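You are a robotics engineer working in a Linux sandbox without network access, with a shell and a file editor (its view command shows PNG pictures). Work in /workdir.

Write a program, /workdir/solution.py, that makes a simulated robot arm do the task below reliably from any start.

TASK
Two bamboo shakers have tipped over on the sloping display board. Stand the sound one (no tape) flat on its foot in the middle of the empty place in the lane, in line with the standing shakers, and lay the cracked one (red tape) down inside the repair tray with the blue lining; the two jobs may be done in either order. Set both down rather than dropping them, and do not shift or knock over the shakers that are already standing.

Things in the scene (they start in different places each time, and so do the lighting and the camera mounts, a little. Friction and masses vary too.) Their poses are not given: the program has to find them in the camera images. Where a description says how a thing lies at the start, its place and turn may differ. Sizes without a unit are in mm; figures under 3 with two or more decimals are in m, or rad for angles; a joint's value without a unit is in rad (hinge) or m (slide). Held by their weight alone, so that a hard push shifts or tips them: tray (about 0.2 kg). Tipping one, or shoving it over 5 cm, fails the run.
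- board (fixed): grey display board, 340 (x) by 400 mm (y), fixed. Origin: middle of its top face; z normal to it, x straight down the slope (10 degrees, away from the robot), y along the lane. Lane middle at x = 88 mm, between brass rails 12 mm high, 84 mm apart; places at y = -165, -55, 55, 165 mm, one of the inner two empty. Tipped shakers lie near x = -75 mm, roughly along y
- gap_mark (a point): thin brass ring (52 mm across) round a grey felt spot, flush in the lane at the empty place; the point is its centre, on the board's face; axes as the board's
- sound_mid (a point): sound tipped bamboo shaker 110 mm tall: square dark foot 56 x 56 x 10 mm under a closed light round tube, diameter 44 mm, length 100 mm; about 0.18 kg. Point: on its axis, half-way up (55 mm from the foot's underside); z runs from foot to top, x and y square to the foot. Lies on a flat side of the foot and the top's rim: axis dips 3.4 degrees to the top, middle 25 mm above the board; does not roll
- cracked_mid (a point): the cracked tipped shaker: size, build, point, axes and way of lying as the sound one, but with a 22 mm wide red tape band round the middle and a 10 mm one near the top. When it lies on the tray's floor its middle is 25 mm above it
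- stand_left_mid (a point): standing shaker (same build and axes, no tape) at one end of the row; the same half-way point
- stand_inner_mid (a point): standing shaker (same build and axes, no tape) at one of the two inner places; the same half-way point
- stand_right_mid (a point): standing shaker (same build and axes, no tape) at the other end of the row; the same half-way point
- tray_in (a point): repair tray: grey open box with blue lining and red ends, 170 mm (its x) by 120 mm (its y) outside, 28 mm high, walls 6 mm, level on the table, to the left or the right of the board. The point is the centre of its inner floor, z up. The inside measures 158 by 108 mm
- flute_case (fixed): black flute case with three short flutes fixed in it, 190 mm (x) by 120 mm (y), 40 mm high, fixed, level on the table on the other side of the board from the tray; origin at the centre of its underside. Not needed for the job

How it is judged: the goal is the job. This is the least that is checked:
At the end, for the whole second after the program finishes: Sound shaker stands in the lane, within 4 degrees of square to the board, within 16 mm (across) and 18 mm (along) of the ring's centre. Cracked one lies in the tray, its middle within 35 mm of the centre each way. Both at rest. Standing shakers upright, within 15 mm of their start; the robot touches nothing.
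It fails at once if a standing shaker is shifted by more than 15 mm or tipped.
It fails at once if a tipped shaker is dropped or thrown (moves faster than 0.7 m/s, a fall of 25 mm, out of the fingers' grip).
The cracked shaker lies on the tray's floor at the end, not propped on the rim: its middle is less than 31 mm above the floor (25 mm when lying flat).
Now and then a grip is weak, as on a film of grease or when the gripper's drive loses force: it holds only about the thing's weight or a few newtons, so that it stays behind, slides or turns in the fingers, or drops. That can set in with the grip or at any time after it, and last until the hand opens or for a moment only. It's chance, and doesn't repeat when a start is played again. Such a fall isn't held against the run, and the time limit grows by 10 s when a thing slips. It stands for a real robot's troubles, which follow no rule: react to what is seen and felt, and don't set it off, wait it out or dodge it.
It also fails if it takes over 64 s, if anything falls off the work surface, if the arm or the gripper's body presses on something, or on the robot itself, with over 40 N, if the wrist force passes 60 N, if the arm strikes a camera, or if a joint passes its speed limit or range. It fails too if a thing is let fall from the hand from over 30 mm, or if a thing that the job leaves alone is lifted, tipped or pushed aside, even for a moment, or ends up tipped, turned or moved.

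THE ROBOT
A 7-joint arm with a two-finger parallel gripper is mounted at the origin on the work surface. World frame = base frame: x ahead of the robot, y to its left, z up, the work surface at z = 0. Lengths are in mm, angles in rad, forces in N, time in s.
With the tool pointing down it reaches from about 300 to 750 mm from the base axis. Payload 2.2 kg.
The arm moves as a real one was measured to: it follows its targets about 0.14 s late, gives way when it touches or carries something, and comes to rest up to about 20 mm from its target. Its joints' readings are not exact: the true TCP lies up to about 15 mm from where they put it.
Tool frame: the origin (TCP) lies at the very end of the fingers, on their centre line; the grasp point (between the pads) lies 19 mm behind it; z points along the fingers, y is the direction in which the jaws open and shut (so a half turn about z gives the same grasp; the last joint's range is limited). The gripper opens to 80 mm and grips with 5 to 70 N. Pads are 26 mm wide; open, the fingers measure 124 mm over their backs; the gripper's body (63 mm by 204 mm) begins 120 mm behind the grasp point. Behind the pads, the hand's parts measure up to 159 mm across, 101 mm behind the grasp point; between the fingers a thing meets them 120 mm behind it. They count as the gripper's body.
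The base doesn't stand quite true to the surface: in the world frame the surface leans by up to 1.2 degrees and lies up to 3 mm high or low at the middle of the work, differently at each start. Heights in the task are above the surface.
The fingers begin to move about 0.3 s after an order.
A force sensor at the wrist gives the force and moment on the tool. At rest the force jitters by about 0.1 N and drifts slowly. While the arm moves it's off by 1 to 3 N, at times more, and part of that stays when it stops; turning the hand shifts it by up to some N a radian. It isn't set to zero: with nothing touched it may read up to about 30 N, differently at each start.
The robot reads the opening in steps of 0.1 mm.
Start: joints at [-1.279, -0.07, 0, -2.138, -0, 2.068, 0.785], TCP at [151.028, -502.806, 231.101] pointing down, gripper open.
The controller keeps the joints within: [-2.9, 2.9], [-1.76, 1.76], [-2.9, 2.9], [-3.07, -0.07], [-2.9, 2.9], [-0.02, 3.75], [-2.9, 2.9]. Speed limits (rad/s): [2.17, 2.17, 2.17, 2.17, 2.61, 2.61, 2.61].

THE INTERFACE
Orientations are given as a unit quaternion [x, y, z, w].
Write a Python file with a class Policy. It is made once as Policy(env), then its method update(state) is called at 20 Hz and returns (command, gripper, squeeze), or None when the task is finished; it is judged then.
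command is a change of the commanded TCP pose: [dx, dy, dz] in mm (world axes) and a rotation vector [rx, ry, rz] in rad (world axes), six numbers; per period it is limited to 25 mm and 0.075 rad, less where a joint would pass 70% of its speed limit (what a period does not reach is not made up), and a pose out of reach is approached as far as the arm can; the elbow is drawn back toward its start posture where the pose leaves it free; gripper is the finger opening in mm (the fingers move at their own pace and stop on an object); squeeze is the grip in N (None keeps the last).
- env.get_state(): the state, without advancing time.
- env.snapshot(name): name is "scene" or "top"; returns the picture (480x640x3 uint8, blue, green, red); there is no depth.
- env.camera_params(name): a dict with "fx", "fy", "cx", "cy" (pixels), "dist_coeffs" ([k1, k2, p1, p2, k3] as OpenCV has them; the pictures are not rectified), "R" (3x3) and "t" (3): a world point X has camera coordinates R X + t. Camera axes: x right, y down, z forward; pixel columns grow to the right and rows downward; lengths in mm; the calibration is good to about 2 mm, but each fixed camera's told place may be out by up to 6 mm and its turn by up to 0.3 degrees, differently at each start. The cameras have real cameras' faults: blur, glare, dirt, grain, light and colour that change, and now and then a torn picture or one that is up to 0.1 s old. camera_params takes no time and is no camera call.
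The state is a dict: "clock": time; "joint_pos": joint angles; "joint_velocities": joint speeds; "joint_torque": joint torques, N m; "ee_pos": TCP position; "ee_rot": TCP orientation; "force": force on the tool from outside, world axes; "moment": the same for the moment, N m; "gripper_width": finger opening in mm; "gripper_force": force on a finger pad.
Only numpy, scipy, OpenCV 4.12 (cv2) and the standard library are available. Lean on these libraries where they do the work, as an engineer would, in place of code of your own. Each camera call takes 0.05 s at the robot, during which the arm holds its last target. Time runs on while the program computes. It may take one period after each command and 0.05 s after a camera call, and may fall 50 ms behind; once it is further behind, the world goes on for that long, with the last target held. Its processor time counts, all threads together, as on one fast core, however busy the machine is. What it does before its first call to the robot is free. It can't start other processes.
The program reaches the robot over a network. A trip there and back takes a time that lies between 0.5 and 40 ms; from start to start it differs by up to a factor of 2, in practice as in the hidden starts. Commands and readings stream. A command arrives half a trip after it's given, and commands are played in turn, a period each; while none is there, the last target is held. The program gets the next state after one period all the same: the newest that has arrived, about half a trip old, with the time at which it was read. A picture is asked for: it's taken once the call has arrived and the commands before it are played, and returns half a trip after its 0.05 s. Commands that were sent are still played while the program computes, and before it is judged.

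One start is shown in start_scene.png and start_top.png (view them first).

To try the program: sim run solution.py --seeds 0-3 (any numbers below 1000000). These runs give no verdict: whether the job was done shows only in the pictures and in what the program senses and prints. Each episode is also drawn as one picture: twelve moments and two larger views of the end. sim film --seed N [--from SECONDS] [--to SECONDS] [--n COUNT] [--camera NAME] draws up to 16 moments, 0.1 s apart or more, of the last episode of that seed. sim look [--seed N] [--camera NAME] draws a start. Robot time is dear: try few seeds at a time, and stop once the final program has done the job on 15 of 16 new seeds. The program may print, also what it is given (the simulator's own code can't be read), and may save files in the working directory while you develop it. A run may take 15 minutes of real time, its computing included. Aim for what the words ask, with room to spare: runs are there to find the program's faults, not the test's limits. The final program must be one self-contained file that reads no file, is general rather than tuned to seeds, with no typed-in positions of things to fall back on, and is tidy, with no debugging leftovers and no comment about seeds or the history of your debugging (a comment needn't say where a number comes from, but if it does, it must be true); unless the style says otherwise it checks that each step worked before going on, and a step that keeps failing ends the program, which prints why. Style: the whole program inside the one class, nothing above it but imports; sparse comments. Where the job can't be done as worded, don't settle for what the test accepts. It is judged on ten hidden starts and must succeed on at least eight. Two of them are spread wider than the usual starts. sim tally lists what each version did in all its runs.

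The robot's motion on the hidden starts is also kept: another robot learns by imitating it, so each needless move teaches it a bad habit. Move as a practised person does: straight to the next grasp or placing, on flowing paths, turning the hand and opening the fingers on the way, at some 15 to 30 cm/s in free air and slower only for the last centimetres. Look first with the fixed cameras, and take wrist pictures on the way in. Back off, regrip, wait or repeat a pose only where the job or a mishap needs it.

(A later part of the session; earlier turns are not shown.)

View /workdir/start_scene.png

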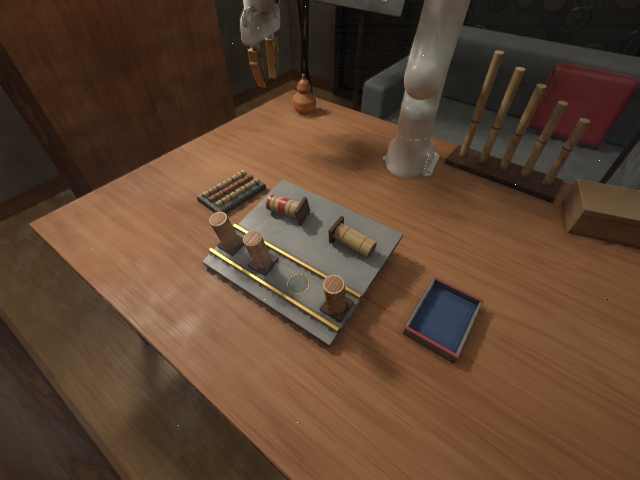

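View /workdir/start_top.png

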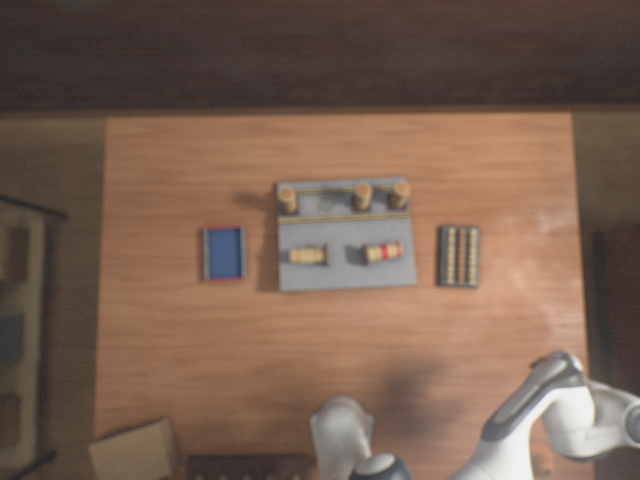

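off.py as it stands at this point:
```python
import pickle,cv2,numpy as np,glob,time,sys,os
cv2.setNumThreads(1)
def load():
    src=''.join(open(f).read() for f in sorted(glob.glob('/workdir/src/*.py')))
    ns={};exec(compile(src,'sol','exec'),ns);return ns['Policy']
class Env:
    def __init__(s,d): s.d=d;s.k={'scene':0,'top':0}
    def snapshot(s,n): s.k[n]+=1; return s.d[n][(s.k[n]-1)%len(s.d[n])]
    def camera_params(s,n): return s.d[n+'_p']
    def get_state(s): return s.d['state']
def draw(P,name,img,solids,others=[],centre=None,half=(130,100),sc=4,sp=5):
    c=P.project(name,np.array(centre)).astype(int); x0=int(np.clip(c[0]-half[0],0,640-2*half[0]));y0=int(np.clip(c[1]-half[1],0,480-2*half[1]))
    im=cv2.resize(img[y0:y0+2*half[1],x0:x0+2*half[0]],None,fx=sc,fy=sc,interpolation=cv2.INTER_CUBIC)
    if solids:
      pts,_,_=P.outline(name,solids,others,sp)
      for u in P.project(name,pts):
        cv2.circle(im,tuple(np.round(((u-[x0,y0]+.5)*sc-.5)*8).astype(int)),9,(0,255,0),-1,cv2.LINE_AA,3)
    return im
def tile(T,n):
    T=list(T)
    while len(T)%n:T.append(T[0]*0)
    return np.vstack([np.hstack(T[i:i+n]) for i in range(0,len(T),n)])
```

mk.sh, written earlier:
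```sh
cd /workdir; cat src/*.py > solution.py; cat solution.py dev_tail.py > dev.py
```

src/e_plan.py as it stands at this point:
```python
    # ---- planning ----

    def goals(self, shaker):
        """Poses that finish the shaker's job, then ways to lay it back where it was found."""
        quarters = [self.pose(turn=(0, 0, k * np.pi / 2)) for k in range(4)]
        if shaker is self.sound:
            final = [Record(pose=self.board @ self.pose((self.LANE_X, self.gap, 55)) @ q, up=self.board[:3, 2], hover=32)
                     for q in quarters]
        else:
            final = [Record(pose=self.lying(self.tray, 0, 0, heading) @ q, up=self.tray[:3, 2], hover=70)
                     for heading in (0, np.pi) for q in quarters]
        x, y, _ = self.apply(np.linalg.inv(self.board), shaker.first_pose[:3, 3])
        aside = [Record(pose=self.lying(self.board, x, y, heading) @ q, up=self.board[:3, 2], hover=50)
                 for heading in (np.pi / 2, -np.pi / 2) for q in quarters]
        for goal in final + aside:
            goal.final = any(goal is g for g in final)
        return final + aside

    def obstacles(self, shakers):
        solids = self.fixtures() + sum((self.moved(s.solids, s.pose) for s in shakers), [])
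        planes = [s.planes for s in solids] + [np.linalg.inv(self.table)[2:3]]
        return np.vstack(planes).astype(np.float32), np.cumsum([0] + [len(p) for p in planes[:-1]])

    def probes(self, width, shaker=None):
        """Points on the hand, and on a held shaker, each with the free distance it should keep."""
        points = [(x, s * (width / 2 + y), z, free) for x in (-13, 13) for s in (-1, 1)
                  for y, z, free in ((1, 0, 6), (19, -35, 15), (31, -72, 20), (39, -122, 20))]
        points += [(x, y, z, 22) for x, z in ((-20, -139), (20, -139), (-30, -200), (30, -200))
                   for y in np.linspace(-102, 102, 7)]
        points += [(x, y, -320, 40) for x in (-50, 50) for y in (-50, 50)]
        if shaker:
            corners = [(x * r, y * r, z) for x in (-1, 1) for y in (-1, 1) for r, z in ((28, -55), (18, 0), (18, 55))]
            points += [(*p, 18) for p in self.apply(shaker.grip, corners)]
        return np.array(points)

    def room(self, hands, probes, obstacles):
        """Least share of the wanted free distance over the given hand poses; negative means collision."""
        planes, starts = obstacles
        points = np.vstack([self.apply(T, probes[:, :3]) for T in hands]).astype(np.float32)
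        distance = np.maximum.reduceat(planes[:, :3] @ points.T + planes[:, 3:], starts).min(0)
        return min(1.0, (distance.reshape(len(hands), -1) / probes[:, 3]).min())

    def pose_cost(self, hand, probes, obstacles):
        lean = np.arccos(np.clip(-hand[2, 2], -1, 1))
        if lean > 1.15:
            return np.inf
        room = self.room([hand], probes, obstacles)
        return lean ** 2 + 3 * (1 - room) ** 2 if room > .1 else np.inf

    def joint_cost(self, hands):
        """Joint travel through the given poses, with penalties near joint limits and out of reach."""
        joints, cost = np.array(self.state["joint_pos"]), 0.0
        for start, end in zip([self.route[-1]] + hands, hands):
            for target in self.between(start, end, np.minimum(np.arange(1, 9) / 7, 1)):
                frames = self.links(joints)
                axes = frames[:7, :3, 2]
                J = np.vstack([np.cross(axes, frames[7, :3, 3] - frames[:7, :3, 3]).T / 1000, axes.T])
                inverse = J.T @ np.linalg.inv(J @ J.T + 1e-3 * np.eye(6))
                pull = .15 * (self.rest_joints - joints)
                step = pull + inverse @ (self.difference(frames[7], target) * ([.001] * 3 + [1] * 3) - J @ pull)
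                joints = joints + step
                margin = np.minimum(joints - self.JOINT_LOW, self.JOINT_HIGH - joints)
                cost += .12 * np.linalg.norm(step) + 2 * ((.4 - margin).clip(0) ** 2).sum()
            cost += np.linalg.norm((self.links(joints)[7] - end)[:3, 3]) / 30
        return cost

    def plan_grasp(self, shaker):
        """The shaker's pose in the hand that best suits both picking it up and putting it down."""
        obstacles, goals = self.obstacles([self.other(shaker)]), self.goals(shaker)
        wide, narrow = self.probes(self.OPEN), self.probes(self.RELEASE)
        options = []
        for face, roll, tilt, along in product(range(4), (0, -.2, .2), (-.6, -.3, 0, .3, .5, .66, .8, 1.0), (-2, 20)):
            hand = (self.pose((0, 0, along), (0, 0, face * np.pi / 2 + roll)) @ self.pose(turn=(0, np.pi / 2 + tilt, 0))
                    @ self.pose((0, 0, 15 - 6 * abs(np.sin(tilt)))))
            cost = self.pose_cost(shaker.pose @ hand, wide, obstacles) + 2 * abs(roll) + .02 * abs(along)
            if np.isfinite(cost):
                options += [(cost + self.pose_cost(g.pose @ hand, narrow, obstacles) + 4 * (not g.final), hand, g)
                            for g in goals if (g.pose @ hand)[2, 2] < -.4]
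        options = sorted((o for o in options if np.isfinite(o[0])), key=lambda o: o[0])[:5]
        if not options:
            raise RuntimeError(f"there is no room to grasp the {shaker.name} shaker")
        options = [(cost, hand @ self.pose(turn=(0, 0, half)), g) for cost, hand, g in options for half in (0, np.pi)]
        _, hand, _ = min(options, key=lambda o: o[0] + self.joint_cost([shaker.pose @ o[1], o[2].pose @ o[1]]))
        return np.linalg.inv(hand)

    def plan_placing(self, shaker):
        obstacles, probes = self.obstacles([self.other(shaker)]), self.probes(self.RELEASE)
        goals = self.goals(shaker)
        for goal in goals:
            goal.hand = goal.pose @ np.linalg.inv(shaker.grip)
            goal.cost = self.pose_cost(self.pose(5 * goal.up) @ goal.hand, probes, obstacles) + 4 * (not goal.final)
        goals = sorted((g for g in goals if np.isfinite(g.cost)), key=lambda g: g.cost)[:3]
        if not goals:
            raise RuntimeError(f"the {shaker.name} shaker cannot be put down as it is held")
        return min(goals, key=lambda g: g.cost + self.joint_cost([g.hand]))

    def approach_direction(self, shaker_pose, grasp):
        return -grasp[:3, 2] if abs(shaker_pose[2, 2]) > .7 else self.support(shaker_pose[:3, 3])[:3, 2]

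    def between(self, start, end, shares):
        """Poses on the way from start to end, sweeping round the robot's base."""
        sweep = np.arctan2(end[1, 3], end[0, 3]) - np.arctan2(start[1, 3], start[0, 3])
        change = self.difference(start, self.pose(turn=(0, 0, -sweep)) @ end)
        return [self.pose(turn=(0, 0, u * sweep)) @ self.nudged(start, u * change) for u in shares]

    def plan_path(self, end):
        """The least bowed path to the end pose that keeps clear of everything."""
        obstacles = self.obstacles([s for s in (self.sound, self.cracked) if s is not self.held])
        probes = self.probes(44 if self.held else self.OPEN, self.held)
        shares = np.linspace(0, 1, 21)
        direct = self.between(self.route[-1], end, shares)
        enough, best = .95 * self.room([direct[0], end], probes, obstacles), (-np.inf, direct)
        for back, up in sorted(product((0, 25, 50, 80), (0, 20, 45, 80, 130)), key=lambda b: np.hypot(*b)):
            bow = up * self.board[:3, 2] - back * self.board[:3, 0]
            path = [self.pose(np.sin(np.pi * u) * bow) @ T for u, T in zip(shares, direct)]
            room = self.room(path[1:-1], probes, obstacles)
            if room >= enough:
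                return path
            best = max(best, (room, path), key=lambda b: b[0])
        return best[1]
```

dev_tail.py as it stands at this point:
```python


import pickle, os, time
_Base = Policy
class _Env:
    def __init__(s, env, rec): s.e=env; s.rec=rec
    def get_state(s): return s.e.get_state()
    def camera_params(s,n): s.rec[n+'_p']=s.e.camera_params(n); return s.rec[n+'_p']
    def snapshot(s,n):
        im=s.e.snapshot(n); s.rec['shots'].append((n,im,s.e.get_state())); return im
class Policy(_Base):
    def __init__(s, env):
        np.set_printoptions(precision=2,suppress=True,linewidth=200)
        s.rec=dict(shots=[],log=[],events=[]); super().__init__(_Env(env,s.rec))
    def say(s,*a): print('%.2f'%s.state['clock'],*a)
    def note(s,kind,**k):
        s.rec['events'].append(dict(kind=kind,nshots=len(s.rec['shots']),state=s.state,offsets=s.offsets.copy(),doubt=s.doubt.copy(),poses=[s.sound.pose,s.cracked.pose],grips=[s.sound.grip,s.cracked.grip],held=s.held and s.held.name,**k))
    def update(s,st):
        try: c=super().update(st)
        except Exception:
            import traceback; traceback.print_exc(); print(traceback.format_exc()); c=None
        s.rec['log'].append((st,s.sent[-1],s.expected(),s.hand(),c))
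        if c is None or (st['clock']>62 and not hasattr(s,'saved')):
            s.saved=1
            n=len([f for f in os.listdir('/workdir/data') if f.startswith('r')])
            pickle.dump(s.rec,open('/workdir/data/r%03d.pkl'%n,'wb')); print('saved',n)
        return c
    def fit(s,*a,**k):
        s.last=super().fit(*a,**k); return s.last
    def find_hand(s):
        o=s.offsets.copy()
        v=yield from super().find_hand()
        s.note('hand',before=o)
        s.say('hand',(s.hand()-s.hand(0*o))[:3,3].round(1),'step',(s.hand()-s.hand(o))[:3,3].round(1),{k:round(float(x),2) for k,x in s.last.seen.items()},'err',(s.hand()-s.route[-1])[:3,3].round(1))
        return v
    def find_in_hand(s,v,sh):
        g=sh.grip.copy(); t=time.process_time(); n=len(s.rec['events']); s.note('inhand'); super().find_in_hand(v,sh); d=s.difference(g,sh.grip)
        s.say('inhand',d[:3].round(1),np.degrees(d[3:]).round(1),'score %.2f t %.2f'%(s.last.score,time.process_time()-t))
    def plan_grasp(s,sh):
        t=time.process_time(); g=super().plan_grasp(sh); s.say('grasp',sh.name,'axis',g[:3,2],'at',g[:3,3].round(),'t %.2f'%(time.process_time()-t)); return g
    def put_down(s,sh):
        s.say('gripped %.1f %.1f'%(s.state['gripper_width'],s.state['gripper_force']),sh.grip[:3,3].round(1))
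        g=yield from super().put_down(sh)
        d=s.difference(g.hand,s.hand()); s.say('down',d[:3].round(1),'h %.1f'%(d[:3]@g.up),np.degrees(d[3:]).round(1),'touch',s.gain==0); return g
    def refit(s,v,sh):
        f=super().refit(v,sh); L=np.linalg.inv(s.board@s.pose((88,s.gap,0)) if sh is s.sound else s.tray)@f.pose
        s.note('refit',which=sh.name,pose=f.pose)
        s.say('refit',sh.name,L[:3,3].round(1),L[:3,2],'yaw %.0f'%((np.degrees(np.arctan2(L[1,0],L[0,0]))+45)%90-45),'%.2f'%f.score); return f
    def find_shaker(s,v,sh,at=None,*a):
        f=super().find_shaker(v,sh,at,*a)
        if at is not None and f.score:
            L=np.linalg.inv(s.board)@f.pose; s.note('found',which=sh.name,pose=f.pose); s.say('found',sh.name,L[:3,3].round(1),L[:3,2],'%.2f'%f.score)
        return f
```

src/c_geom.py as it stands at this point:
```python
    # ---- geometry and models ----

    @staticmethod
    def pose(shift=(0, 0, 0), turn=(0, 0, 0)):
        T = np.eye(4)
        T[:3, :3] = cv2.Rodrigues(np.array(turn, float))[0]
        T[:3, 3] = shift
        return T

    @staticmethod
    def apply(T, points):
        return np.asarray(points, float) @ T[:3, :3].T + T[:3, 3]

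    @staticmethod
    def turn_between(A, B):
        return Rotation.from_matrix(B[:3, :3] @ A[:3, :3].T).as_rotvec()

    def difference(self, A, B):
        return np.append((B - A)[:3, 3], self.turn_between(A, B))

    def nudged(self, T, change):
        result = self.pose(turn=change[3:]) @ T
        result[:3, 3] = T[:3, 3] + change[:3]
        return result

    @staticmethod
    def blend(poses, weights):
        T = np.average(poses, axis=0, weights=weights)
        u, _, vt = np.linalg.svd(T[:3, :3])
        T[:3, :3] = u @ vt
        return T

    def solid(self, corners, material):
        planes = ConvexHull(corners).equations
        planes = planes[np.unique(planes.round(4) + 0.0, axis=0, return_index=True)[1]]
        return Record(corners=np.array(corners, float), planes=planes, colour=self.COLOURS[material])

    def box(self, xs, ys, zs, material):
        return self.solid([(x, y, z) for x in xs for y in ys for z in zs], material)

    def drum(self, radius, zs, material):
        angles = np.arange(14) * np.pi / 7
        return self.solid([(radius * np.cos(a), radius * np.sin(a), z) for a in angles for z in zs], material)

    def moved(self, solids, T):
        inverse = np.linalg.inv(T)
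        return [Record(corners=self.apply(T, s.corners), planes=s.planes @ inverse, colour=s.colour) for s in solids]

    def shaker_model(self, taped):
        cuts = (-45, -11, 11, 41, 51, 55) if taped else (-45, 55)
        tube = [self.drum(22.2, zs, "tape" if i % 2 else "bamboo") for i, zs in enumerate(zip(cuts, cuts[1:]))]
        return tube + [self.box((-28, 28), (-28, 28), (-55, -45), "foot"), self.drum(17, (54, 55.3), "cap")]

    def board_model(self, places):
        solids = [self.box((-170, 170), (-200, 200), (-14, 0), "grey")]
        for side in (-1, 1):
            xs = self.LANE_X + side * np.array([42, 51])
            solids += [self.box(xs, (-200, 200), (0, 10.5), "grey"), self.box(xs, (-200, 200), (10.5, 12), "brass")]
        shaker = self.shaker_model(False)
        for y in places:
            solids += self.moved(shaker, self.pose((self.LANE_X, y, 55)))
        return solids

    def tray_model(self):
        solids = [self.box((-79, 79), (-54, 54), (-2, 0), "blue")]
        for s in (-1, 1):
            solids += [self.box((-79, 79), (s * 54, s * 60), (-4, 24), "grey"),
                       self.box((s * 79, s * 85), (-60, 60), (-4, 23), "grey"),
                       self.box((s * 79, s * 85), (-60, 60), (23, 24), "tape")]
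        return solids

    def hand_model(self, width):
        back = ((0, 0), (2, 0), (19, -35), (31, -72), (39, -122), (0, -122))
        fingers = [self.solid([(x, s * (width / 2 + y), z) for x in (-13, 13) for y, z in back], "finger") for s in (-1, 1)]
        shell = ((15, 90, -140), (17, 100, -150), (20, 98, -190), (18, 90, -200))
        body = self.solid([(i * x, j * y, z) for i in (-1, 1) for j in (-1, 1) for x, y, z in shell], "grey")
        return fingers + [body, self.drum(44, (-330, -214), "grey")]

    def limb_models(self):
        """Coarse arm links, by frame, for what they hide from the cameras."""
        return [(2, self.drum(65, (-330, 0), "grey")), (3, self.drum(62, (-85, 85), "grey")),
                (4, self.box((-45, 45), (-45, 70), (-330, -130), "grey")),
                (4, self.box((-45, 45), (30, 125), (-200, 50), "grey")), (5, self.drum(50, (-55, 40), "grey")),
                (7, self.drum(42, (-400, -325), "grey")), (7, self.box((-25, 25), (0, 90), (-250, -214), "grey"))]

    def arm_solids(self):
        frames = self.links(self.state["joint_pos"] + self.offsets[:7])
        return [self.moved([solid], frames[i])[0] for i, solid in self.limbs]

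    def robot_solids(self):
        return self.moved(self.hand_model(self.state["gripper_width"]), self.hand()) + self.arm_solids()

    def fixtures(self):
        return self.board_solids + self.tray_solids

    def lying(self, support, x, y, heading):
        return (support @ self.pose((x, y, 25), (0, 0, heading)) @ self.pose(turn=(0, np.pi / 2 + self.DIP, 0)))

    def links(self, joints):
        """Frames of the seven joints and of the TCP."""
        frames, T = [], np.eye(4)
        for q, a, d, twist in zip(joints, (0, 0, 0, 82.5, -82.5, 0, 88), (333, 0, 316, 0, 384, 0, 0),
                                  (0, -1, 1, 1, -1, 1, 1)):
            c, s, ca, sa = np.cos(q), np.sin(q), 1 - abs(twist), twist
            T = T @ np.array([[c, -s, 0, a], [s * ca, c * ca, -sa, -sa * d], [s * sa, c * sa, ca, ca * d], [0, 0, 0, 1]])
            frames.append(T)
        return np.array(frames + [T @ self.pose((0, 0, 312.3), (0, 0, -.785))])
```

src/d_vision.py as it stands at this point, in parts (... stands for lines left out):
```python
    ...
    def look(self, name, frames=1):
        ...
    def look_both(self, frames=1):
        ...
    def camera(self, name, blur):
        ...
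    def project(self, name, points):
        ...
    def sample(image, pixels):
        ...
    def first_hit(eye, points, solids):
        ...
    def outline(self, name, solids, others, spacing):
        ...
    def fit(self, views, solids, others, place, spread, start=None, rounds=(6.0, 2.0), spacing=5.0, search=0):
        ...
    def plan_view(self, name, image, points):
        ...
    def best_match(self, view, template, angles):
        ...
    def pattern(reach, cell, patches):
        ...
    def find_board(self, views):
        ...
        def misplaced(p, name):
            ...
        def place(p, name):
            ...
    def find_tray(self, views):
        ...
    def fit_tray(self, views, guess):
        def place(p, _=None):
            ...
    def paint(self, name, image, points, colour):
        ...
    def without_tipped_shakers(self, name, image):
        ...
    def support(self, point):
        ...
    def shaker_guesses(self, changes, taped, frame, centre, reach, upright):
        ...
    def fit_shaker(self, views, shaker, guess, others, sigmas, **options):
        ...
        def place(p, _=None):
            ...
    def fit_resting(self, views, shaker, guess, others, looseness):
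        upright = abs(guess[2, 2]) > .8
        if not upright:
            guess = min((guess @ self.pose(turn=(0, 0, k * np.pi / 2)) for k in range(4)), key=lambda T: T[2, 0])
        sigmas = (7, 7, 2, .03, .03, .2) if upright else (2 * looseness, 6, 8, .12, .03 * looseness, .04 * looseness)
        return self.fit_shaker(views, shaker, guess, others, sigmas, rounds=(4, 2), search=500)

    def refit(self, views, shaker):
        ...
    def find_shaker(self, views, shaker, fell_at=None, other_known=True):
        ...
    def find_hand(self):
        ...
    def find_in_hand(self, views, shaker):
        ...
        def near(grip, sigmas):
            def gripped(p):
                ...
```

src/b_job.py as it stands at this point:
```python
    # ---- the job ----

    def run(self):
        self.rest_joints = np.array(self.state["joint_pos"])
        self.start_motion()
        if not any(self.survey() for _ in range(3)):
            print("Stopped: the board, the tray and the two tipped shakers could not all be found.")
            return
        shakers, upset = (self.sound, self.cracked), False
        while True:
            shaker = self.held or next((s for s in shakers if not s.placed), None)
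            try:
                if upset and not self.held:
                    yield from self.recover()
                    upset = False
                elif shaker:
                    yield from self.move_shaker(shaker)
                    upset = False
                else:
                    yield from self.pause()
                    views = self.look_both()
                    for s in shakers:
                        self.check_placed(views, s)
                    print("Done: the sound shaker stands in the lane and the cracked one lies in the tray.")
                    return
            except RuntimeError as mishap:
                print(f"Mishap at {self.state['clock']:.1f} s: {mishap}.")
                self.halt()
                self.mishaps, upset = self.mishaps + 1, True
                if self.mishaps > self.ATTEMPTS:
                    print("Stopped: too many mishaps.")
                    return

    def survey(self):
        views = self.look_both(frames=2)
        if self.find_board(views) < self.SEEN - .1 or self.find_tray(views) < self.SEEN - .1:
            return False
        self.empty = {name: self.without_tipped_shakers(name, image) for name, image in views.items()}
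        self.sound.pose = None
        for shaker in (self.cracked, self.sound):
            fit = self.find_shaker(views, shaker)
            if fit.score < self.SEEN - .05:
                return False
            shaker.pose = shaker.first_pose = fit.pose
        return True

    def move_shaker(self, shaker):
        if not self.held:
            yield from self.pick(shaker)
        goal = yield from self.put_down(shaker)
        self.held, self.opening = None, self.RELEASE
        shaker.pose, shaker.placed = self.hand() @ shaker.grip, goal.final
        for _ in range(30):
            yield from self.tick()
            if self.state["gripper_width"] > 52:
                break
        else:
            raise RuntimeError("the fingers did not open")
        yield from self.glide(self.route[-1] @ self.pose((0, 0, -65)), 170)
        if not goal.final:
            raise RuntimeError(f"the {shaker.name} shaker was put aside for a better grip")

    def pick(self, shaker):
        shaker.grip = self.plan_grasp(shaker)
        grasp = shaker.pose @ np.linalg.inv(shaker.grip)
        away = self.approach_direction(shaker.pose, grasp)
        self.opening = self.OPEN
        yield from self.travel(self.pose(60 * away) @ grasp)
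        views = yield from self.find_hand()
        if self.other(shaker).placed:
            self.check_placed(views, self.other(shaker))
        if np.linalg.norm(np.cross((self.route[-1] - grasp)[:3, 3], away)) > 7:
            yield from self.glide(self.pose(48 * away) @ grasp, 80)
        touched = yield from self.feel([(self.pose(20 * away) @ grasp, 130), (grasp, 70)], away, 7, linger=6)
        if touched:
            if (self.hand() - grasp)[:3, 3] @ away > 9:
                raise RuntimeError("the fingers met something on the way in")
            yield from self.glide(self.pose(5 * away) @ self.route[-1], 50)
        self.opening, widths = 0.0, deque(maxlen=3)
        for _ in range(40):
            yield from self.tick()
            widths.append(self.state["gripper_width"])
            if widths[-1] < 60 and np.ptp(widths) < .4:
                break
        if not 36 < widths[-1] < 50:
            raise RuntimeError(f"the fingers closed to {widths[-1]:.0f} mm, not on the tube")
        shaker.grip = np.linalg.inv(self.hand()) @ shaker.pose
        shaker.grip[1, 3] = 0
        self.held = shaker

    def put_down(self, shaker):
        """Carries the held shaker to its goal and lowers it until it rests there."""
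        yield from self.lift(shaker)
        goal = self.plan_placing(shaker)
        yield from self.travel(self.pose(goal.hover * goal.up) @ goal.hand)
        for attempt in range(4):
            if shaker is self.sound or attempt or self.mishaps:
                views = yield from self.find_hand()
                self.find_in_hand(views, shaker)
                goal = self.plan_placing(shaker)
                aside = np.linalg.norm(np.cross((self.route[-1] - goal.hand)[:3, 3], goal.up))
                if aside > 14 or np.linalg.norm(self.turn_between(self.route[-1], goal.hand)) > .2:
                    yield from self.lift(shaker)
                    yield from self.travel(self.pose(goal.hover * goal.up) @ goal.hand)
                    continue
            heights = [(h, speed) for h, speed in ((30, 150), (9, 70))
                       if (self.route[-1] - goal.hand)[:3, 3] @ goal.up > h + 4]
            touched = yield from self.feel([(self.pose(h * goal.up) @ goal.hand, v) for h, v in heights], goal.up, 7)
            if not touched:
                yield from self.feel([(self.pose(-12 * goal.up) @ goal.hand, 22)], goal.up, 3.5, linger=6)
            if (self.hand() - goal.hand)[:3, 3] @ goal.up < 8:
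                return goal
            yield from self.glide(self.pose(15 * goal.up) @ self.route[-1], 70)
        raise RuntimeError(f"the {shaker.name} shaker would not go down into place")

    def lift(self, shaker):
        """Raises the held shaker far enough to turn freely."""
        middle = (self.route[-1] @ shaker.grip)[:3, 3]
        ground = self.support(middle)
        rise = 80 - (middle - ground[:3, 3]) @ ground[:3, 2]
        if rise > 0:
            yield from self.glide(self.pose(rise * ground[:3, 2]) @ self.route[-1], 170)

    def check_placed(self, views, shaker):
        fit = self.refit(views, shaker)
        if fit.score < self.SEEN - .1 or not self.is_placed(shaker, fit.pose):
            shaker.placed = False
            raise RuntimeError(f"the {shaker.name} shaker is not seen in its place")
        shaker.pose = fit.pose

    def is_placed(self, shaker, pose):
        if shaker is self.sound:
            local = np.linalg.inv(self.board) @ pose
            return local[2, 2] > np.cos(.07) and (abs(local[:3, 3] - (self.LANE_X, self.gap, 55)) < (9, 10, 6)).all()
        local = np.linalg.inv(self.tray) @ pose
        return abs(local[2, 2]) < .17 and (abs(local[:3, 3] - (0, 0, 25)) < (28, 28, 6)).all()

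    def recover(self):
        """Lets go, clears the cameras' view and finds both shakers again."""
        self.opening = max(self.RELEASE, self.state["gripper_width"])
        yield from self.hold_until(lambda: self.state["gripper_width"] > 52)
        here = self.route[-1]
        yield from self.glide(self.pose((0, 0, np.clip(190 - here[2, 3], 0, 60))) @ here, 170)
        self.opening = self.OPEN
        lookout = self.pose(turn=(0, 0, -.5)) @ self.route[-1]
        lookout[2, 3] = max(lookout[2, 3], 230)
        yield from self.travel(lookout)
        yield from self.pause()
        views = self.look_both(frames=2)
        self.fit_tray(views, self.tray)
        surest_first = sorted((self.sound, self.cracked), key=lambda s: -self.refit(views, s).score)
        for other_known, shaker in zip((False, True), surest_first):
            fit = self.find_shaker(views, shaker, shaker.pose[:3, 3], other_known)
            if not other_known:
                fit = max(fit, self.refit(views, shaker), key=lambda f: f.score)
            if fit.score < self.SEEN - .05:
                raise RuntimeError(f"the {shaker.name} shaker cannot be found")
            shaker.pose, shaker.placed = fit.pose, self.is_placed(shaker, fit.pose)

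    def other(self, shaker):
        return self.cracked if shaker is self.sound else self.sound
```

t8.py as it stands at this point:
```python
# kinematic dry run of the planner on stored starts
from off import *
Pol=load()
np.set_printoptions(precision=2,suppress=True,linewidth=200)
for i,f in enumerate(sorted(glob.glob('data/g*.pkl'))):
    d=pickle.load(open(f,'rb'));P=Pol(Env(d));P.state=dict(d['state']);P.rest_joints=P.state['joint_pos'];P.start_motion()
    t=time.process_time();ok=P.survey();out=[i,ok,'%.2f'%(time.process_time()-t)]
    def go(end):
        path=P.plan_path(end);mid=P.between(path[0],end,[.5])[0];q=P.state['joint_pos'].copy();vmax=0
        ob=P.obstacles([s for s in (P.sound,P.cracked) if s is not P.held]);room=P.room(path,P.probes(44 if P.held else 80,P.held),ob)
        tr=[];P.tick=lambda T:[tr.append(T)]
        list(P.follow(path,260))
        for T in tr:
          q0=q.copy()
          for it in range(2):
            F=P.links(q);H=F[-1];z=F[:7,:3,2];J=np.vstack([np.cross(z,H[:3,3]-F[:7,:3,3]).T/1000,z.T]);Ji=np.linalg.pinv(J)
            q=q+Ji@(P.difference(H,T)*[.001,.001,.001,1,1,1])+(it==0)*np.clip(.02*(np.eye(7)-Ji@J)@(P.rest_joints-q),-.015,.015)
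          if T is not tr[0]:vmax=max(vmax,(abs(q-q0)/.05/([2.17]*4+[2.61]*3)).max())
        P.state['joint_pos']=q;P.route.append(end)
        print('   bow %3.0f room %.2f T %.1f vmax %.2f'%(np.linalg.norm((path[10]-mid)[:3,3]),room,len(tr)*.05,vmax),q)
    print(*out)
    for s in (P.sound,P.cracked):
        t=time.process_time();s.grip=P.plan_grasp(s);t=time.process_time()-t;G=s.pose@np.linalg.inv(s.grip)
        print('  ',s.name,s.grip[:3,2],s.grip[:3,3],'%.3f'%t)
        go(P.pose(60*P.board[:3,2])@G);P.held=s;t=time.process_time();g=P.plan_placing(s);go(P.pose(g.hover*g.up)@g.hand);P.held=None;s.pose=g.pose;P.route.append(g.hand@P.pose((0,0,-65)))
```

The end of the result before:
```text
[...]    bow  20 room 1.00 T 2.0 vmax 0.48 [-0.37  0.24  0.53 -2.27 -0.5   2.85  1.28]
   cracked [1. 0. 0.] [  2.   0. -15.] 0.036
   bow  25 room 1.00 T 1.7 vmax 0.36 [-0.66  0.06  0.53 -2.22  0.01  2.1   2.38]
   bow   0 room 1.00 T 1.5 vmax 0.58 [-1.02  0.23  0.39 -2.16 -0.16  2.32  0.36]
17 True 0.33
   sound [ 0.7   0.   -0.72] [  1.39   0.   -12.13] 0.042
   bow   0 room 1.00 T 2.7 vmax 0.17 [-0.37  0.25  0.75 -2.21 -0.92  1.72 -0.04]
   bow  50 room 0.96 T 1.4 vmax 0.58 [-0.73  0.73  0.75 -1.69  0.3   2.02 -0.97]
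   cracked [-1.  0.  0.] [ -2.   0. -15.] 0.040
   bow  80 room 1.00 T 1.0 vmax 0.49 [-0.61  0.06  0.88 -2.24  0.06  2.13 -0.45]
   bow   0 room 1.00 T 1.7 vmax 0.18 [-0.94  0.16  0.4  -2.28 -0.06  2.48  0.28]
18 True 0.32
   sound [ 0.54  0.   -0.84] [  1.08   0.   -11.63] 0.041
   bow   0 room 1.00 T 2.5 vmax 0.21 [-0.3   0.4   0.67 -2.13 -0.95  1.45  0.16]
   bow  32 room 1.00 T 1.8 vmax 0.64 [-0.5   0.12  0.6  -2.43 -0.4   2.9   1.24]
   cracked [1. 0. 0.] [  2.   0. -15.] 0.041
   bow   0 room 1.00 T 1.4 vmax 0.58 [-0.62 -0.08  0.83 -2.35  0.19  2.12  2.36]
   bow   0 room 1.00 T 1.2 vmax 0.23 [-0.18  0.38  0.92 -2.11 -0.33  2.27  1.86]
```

```bash
cd /workdir; cat > t9.py <<'E'
from off import *
Pol=load()
np.set_printoptions(precision=2,suppress=True,linewidth=200)
for i in (0,5,8,12):
    d=pickle.load(open('data/g%03d.pkl'%i,'rb'));P=Pol(Env(d));P.state=dict(d['state']);P.rest_joints=P.state['joint_pos'];P.start_motion();P.survey()
    s=P.sound;ob=P.obstacles([P.cracked]);print(i)
    for tilt in (.5,.66,.8,.9,1):
        hand=P.pose((0,0,-2))@P.pose(turn=(0,np.pi/2+tilt,0))@P.pose((0,0,15-6*np.sin(tilt)))
        g=max(P.goals(s)[:4],key=lambda g:(g.pose@hand)[0,2])
        print(tilt,np.array([P.room([s.pose@hand],P.probes(80),ob),P.room([g.pose@hand],P.probes(64),ob),P.pose_cost(s.pose@hand,P.probes(80),ob),P.pose_cost(g.pose@hand,P.probes(64),ob)]+[P.joint_cost([s.pose@hand@f,g.pose@hand@f]) for f in (np.eye(4),P.pose(turn=(0,0,np.pi)))]))
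E
python3 t9.py
```

```text
0
0.5 [ 1.    1.    0.27  0.81 17.76  2.23]
0.66 [ 1.    1.    0.46  0.54 30.9   2.3 ]
0.8 [ 1.    1.    0.66  0.36 34.67  1.18]
0.9 [ 1.    1.    0.83  0.25 34.9   0.68]
1 [ 1.    1.    1.01  0.16 35.05  0.58]
5
0.5 [ 1.    1.    0.29  0.84 30.54  6.74]
0.66 [ 1.    1.    0.48  0.57 51.44  2.76]
0.8 [ 1.    1.    0.68  0.38 48.17  1.42]
0.9 [ 1.    1.    0.86  0.26 43.8   0.84]
1 [ 1.    1.    1.05  0.17 41.72  0.66]
8
0.5 [ 1.    1.    0.38  0.82 46.13  5.01]
0.66 [ 0.67  1.    0.92  0.55 55.65  2.33]
0.8 [ 0.43  1.    1.79  0.36 49.34  1.66]
0.9 [ 0.39  1.    2.11  0.25 45.29  1.03]
1 [ 0.37  1.    2.41  0.16 42.22  0.85]
12
0.5 [ 1.    1.    0.37  0.81 19.25  3.14]
0.66 [ 1.    1.    0.57  0.55 47.78  3.49]
0.8 [ 1.    1.    0.8   0.36 50.75  2.  ]
0.9 [ 1.    1.    0.98  0.25 45.36  1.03]
1 [ 1.    1.    1.19  0.16 42.85  0.62]
```

```bash
cd /workdir; python3 - <<'E'
s=open('src/e_plan.py').read()
a=s.index("    def pose_cost");b=s.index("    def joint_cost")
s=s[:a]+'''    def pose_cost(self, hand, probes, obstacles, lean_weight):
        lean = np.arccos(np.clip(-hand[2, 2], -1, 1))
        room = self.room([hand], probes, obstacles) if lean < 1.2 else 0
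        return lean_weight * lean ** 2 + 4 * (1 - room) ** 2 if room > .1 else np.inf

    def placing_cost(self, goal, hand, probes, obstacles):
        over_neighbours = goal.in_lane * abs(hand[:3, 2] @ self.board[:3, 1])
        return self.pose_cost(hand, probes, obstacles, 1.2) + 2 * over_neighbours + 4 * (not goal.final)

'''+s[b:]
a=s.index("    def plan_grasp");b=s.index("    def plan_placing")
s=s[:a]+'''    def plan_grasp(self, shaker):
        """The hand pose that best suits both picking up and putting down, and the shaker's pose once gripped.

        A skewed grasp keeps the hand away from obstacles; the closing jaws turn the shaker into line.
        """
        obstacles, goals = self.obstacles([self.other(shaker)]), self.goals(shaker)
        wide, narrow = self.probes(self.OPEN), self.probes(self.RELEASE)
        up = self.support(shaker.pose[:3, 3])[:3, 2]
        variants = [(0, 0, -2), (.2, 0, -2), (-.2, 0, -2), (0, 0, 20)]
        if not self.upright(shaker.pose):
            variants += [(0, .17, -2), (0, -.17, -2)]
        options = []
        for face, tilt, (roll, skew, along) in product(range(4), (-.6, -.3, 0, .3, .55, .7, .8, .9, 1.05), variants):
            hand = (self.pose((0, 0, along), (0, 0, face * np.pi / 2 + roll)) @ self.pose(turn=(0, np.pi / 2 + tilt, 0))
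                    @ self.pose((0, 0, 15 - 5 * abs(np.sin(tilt)))))
            start = self.nudged(shaker.pose, np.append((0, 0, 0), skew * up))
            cost = self.pose_cost(start @ hand, wide, obstacles, .6) + 2 * abs(roll + skew) + .02 * abs(along)
            if np.isfinite(cost):
                options += [(cost + self.placing_cost(g, g.pose @ hand, narrow, obstacles), start, g.pose, hand)
                            for g in goals if (g.pose @ hand)[2, 2] < -.4]
        options = sorted((o for o in options if np.isfinite(o[0])), key=lambda o: o[0])[:5]
        if not options:
            raise RuntimeError(f"there is no room to grasp the {shaker.name} shaker")
        options = [(*o[:3], o[3] @ self.pose(turn=(0, 0, half))) for o in options for half in (0, np.pi)]
        _, start, _, hand = min(options, key=lambda o: o[0] + self.joint_cost([o[1] @ o[3], o[2] @ o[3]]))
        return start @ hand, start

'''+s[b:]
s=s.replace("self.pose_cost(self.pose(5 * goal.up) @ goal.hand, probes, obstacles) + 4 * (not goal.final)","self.placing_cost(goal, self.pose(5 * goal.up) @ goal.hand, probes, obstacles)")
a=s.index("        if shaker is self.sound:\n            final");b=s.index("    def obstacles")
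s=s[:a]+'''        x, y, _ = self.apply(np.linalg.inv(self.board), shaker.first_pose[:3, 3])
        if shaker is self.sound:
            places = [(self.board @ self.pose((self.LANE_X, self.gap, 55)), self.board, 32, True)]
        else:
            places = [(self.lying(self.tray, 0, 0, heading), self.tray, 70, True) for heading in (0, np.pi)]
        places += [(self.lying(self.board, x, y, heading), self.board, 55, False) for heading in (np.pi / 2, -np.pi / 2)]
        return [Record(pose=pose @ q, up=ground[:3, 2], hover=hover, final=final, in_lane=final and shaker is self.sound)
                for pose, ground, hover, final in places for q in quarters]

'''+s[b:]
s=s.replace("if abs(shaker_pose[2, 2]) > .7 else","if self.upright(shaker_pose) else")
s=s.replace("+ 2 * ((.4 - margin).clip(0) ** 2).sum()","+ 2 * ((.4 - margin).clip(0) ** 2).sum()\n                cost += max(0, joints[5] - 2.85) ** 2")
s=s.replace("with penalties near joint limits and out of reach.","with penalties for limits, a straight wrist and lack of reach.")
open('src/e_plan.py','w').write(s)
s=open('src/c_geom.py').read()
s=s.replace("    def links(","    @staticmethod\n    def upright(shaker_pose):\n        return abs(shaker_pose[2, 2]) > .75\n\n    def links(")
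open('src/c_geom.py','w').write(s)
s=open('src/d_vision.py').read()
s=s.replace("upright = abs(guess[2, 2]) > .8","upright = self.upright(guess)")
open('src/d_vision.py','w').write(s)
s=open('src/b_job.py').read()
s=s.replace("""        shaker.grip = self.plan_grasp(shaker)
        grasp = shaker.pose @ np.linalg.inv(shaker.grip)
""","        grasp, gripped_pose = self.plan_grasp(shaker)\n").replace("np.linalg.inv(self.hand()) @ shaker.pose","np.linalg.inv(self.hand()) @ gripped_pose")
open('src/b_job.py','w').write(s)
s=open('t8.py').read()
s=s.replace("s.grip=P.plan_grasp(s);t=time.process_time()-t;G=s.pose@np.linalg.inv(s.grip)","G,S=P.plan_grasp(s);t=time.process_time()-t;s.grip=np.linalg.inv(G)@S;print('   skew %.2f room %.2f'%(np.linalg.norm(P.turn_between(S,s.pose)),P.room([G],P.probes(80),P.obstacles([P.other(s)]))),end='')")
open('t8.py','w').write(s)
s=open('dev_tail.py').read()
s=s.replace("g=super().plan_grasp(sh); s.say('grasp',sh.name,'axis',g[:3,2],'at',g[:3,3].round(),'t %.2f'%(time.process_time()-t)); return g","G,S=super().plan_grasp(sh); g=np.linalg.inv(G)@S; s.say('grasp',sh.name,'axis',g[:3,2],'at',g[:3,3].round(),'skew %.2f'%np.linalg.norm(s.turn_between(S,sh.pose)),'t %.2f'%(time.process_time()-t)); return G,S")
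open('dev_tail.py','w').write(s)
E
sh mk.sh; OMP_NUM_THREADS=1 python3 t8.py | paste - - - - - - - | cut -c1-420 | sed 's/  */ /g'
```

```text
0 True 0.35	 skew 0.00 room 1.00 sound [ 0.5 0. -0.87] [ 1. -0. -12.4] 0.049	 bow 0 room 1.00 T 2.8 vmax 0.21 [-0.12 0.42 0.72 -2.1 -1.12 1.54 0.05]	 bow 20 room 1.00 T 2.0 vmax 0.41 [-0.52 0.3 0.51 -2.15 -0.36 2.75 1.1 ]	 skew 0.00 room 1.00 cracked [1. 0. 0.] [ 2. -0. -15.] 0.049	 bow 0 room 1.00 T 1.2 vmax 0.37 [-0.66 0.16 0.39 -2.09 -0.03 2.04 1.95]	 bow 0 room 0.98 
1 True 0.35	 skew 0.00 room 1.00 sound [ 0.5 -0. -0.87] [ 1. 0. -12.4] 0.052	 bow 0 room 1.00 T 3.0 vmax 0.20 [-0.11 0.37 0.75 -2.2 -1.22 1.65 0.01]	 bow 20 room 1.00 T 2.0 vmax 0.38 [-0.5 0.37 0.56 -2.1 -0.4 2.73 1.01]	 skew 0.00 room 1.00 cracked [1. 0. 0.] [ 2. 0. -15.] 0.049	 bow 25 room 1.00 T 1.7 vmax 0.40 [-0.58 0.25 0.37 -1.99 -0.09 2.04 2.35]	 bow 25 room 1.00 
2 True 0.35	 skew 0.00 room 1.00 sound [ 0.5 0. -0.87] [ 1. -0. -12.4] 0.051	 bow 0 room 1.00 T 2.8 vmax 0.18 [-0.27 0.23 0.83 -2.37 -1.04 1.66 0.11]	 bow 20 room 1.00 T 2.0 vmax 0.40 [-0.67 0.12 0.56 -2.43 -0.18 2.88 0.95]	 skew 0.00 room 1.00 cracked [1. 0. 0.] [ 2. 0. -15.] 0.049	 bow 25 room 1.00 T 1.3 vmax 0.39 [-0.98 -0.01 0.54 -2.31 0.02 2.11 1.83]	 bow 20 room 1.00 
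3 True 0.34	 skew 0.00 room 1.00 sound [ 0.5 0. -0.87] [ 1. 0. -12.4] 0.049	 bow 0 room 1.00 T 2.8 vmax 0.20 [-0.19 0.39 0.71 -2.15 -1.16 1.62 0.02]	 bow 20 room 1.00 T 2.0 vmax 0.39 [-0.58 0.34 0.5 -2.12 -0.35 2.75 1.02]	 skew 0.00 room 1.00 cracked [1. 0. 0.] [ 2. 0. -15.] 0.048	 bow 25 room 1.00 T 1.5 vmax 0.40 [-0.68 0.21 0.35 -2.04 -0.05 2.04 2.22]	 bow 0 room 1.00 
4 True 0.36	 skew 0.00 room 1.00 sound [ 0.5 0. -0.87] [ 1. 0. -12.4] 0.053	 bow 0 room 1.00 T 2.6 vmax 0.19 [-0.33 0.44 0.54 -2.06 -1.16 1.56 0.01]	 bow 32 room 0.99 T 1.9 vmax 0.44 [-0.53 0.35 0.49 -2.1 -0.41 2.72 1.13]	 skew 0.00 room 1.00 cracked [-1. 0. 0.] [ -2. 0. -15.] 0.050	 bow 0 room 1.00 T 1.3 vmax 0.68 [-0.79 0.22 0.84 -2.09 -0.1 2.07 -0.45]	 bow 0 room 1.
5 True 0.35	 skew 0.00 room 1.00 sound [ 0.5 -0. -0.87] [ 1. 0. -12.4] 0.050	 bow 0 room 1.00 T 3.0 vmax 0.25 [ 0.08 0.54 0.73 -1.97 -1.09 1.41 0.13]	 bow 20 room 1.00 T 2.0 vmax 0.42 [-0.36 0.28 0.51 -2.19 -0.48 2.77 1.29]	 skew 0.00 room 1.00 cracked [1. 0. 0.] [ 2. 0. -15.] 0.047	 bow 25 room 1.00 T 1.7 vmax 0.38 [-0.6 0.06 0.48 -2.23 0.02 2.14 2.54]	 bow 0 room 1.00 
6 True 0.35	 skew 0.00 room 1.00 sound [ 0.5 0. -0.87] [ 1. 0. -12.4] 0.050	 bow 0 room 1.00 T 2.8 vmax 0.20 [-0.33 0.38 0.55 -2.15 -1.33 1.74 -0.08]	 bow 54 room 1.00 T 1.9 vmax 0.36 [-0.49 0.42 0.54 -2. -0.4 2.69 1.01]	 skew 0.00 room 1.00 cracked [1. 0. 0.] [ 2. 0. -15.] 0.048	 bow 0 room 1.00 T 1.2 vmax 0.46 [-0.38 0.25 0.5 -1.99 -0.05 2.01 2.1 ]	 bow 0 room 1.00 
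7 True 0.34	 skew 0.17 room 1.00 sound [ 0.5 0. -0.87] [ 1. 0. -12.4] 0.050	 bow 0 room 1.00 T 3.0 vmax 0.29 [ 0.19 0.76 0.58 -1.59 -0.94 1.14 0.2 ]	 bow 20 room 1.00 T 1.8 vmax 0.54 [-0.35 0.29 0.48 -2.18 -0.4 2.76 1.15]	 skew 0.00 room 1.00 cracked [1. 0. 0.] [ 2. 0. -15.] 0.051	 bow 25 room 1.00 T 1.4 vmax 0.34 [-0.58 0.13 0.43 -2.14 -0.04 2.07 2.11]	 bow 0 room 1.00 
8 True 0.35	 skew 0.17 room 1.00 sound [ 0.5 0. -0.87] [ 1. 0. -12.4] 0.049	 bow 0 room 1.00 T 3.1 vmax 0.31 [ 0.29 0.88 0.51 -1.31 -0.87 1.03 0.2 ]	 bow 20 room 1.00 T 1.8 vmax 0.53 [-0.26 0.29 0.4 -2.15 -0.42 2.74 1.33]	 skew 0.00 room 1.00 cracked [1. 0. 0.] [ 2. -0. -15.] 0.049	 bow 25 room 1.00 T 1.4 vmax 0.31 [-0.52 0.07 0.4 -2.2 0.04 2.1 2.19]	 bow 20 room 1.00 
9 True 0.34	 skew 0.00 room 1.00 sound [ 0.5 -0. -0.87] [ 1. 0. -12.4] 0.051	 bow 0 room 1.00 T 3.1 vmax 0.25 [ 0.13 0.6 0.67 -1.86 -1.08 1.37 0.08]	 bow 20 room 1.00 T 2.0 vmax 0.43 [-0.31 0.34 0.46 -2.11 -0.48 2.71 1.33]	 skew 0.00 room 1.00 cracked [1. 0. 0.] [ 2. -0. -15.] 0.049	 bow 25 room 1.00 T 1.5 vmax 0.34 [-0.53 0.12 0.4 -2.15 -0. 2.08 2.36]	 bow 0 room 0.97 
10 True 0.34	 skew 0.00 room 1.00 sound [ 0.5 0. -0.87] [ 1. 0. -12.4] 0.050	 bow 0 room 1.00 T 2.9 vmax 0.28 [ 0.13 0.75 0.52 -1.56 -1.02 1.23 0.05]	 bow 20 room 1.00 T 1.9 vmax 0.49 [-0.37 0.41 0.4 -1.99 -0.4 2.68 1.18]	 skew 0.00 room 1.00 cracked [1. 0. 0.] [ 2. 0. -15.] 0.048	 bow 25 room 1.00 T 1.6 vmax 0.38 [-0.51 0.24 0.28 -1.97 -0.03 2.02 2.35]	 bow 0 room 1.00
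11 True 0.35	 skew 0.00 room 1.00 sound [ 0.5 0. -0.87] [ 1. 0. -12.4] 0.050	 bow 0 room 1.00 T 3.2 vmax 0.28 [ 0.22 0.64 0.72 -1.84 -0.97 1.23 0.24]	 bow 20 room 1.00 T 1.9 vmax 0.49 [-0.31 0.19 0.55 -2.32 -0.47 2.81 1.32]	 skew 0.00 room 1.00 cracked [1. 0. 0.] [ 2. 0. -15.] 0.047	 bow 25 room 1.00 T 1.3 vmax 0.25 [-0.62 -0.04 0.58 -2.32 0.05 2.11 1.98]	 bow 25 room 1.00
12 True 0.35	 skew 0.00 room 1.00 sound [ 0.5 0. -0.87] [ 1. 0. -12.4] 0.049	 bow 0 room 1.00 T 2.5 vmax 0.19 [-0.36 0.38 0.63 -2.2 -1.02 1.48 0.16]	 bow 54 room 1.00 T 1.8 vmax 0.50 [-0.57 0.14 0.55 -2.39 -0.37 2.84 1.2 ]	 skew 0.00 room 1.00 cracked [1. 0. 0.] [ 2. 0. -15.] 0.044	 bow 0 room 1.00 T 1.2 vmax 0.51 [-0.62 -0.06 0.72 -2.36 0.16 2.14 2.22]	 bow 50 room 1.00
13 True 0.35	 skew 0.00 room 0.94 sound [ 0.5 0. -0.87] [ 1. 0. -12.4] 0.049	 bow 0 room 1.00 T 2.7 vmax 0.25 [-0.05 0.55 0.65 -1.95 -1.05 1.35 0.14]	 bow 32 room 1.00 T 1.8 vmax 0.47 [-0.29 0.31 0.55 -2.15 -0.52 2.71 1.36]	 skew 0.00 room 1.00 cracked [-1. 0. 0.] [ -2. 0. -15.] 0.050	 bow 0 room 1.00 T 1.4 vmax 0.74 [-0.61 0.19 0.95 -2.14 -0.04 2.1 -0.49]	 bow 0 room 1
14 True 0.35	 skew 0.17 room 1.00 sound [ 0.5 0. -0.87] [ 1. 0. -12.4] 0.048	 bow 0 room 1.00 T 2.5 vmax 0.29 [-0.04 0.65 0.61 -1.79 -0.91 1.22 0.24]	 bow 32 room 1.00 T 1.8 vmax 0.61 [-0.23 0.3 0.49 -2.16 -0.6 2.7 1.57]	 skew 0.00 room 1.00 cracked [-1. 0. 0.] [ -2. -0. -15.] 0.046	 bow 0 room 1.00 T 1.4 vmax 0.73 [-0.52 0.2 0.91 -2.15 -0.04 2.15 -0.25]	 bow 25 room 1
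15 True 0.35	 skew 0.00 room 1.00 sound [ 0.5 0. -0.87] [ 1. 0. -12.4] 0.052	 bow 0 room 1.00 T 2.7 vmax 0.21 [-0.57 0.07 0.63 -2.55 -1.3 1.95 0.01]	 bow 54 room 1.00 T 2.0 vmax 0.34 [-0.67 0.13 0.56 -2.41 -0.11 2.86 0.81]	 skew 0.00 room 1.00 cracked [-1. 0. 0.] [ -2. 0. -15.] 0.050	 bow 0 room 1.00 T 1.4 vmax 0.70 [-0.62 -0.1 0.57 -2.39 0.15 2.13 -0.89]	 bow 0 room 1
16 True 0.36	 skew 0.00 room 1.00 sound [ 0.5 0. -0.87] [ 1. 0. -12.4] 0.047	 bow 0 room 1.00 T 3.0 vmax 0.25 [ 0.07 0.51 0.75 -2.01 -1.07 1.4 0.14]	 bow 20 room 1.00 T 2.0 vmax 0.43 [-0.38 0.25 0.55 -2.23 -0.43 2.77 1.22]	 skew 0.00 room 1.00 cracked [-1. 0. 0.] [ -2. 0. -15.] 0.046	 bow 0 room 1.00 T 1.2 vmax 0.97 [-0.78 0.07 0.65 -2.22 -0. 2.1 -0.75]	 bow 0 room 1
17 True 0.34	 skew 0.00 room 1.00 sound [ 0.5 0. -0.87] [ 1. 0. -12.4] 0.051	 bow 0 room 1.00 T 2.7 vmax 0.21 [-0.2 0.4 0.7 -2.16 -1.09 1.49 0.12]	 bow 32 room 1.00 T 1.9 vmax 0.46 [-0.41 0.25 0.58 -2.24 -0.48 2.76 1.31]	 skew 0.00 room 1.00 cracked [-1. 0. 0.] [ -2. -0. -15.] 0.049	 bow 0 room 1.00 T 1.3 vmax 0.79 [-0.57 0.06 0.83 -2.24 0.06 2.13 -0.45]	 bow 0 room 1
18 True 0.33	 skew 0.00 room 0.91 sound [ 0.5 0. -0.87] [ 1. 0. -12.4] 0.052	 bow 0 room 1.00 T 2.5 vmax 0.21 [-0.27 0.43 0.66 -2.12 -0.97 1.4 0.18]	 bow 32 room 1.00 T 1.8 vmax 0.50 [-0.5 0.13 0.61 -2.39 -0.33 2.82 1.18]	 skew 0.00 room 1.00 cracked [1. 0. 0.] [ 2. -0. -15.] 0.050	 bow 0 room 1.00 T 1.4 vmax 0.55 [-0.58 -0.08 0.8 -2.35 0.18 2.12 2.36]	 bow 0 room 1.00
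```

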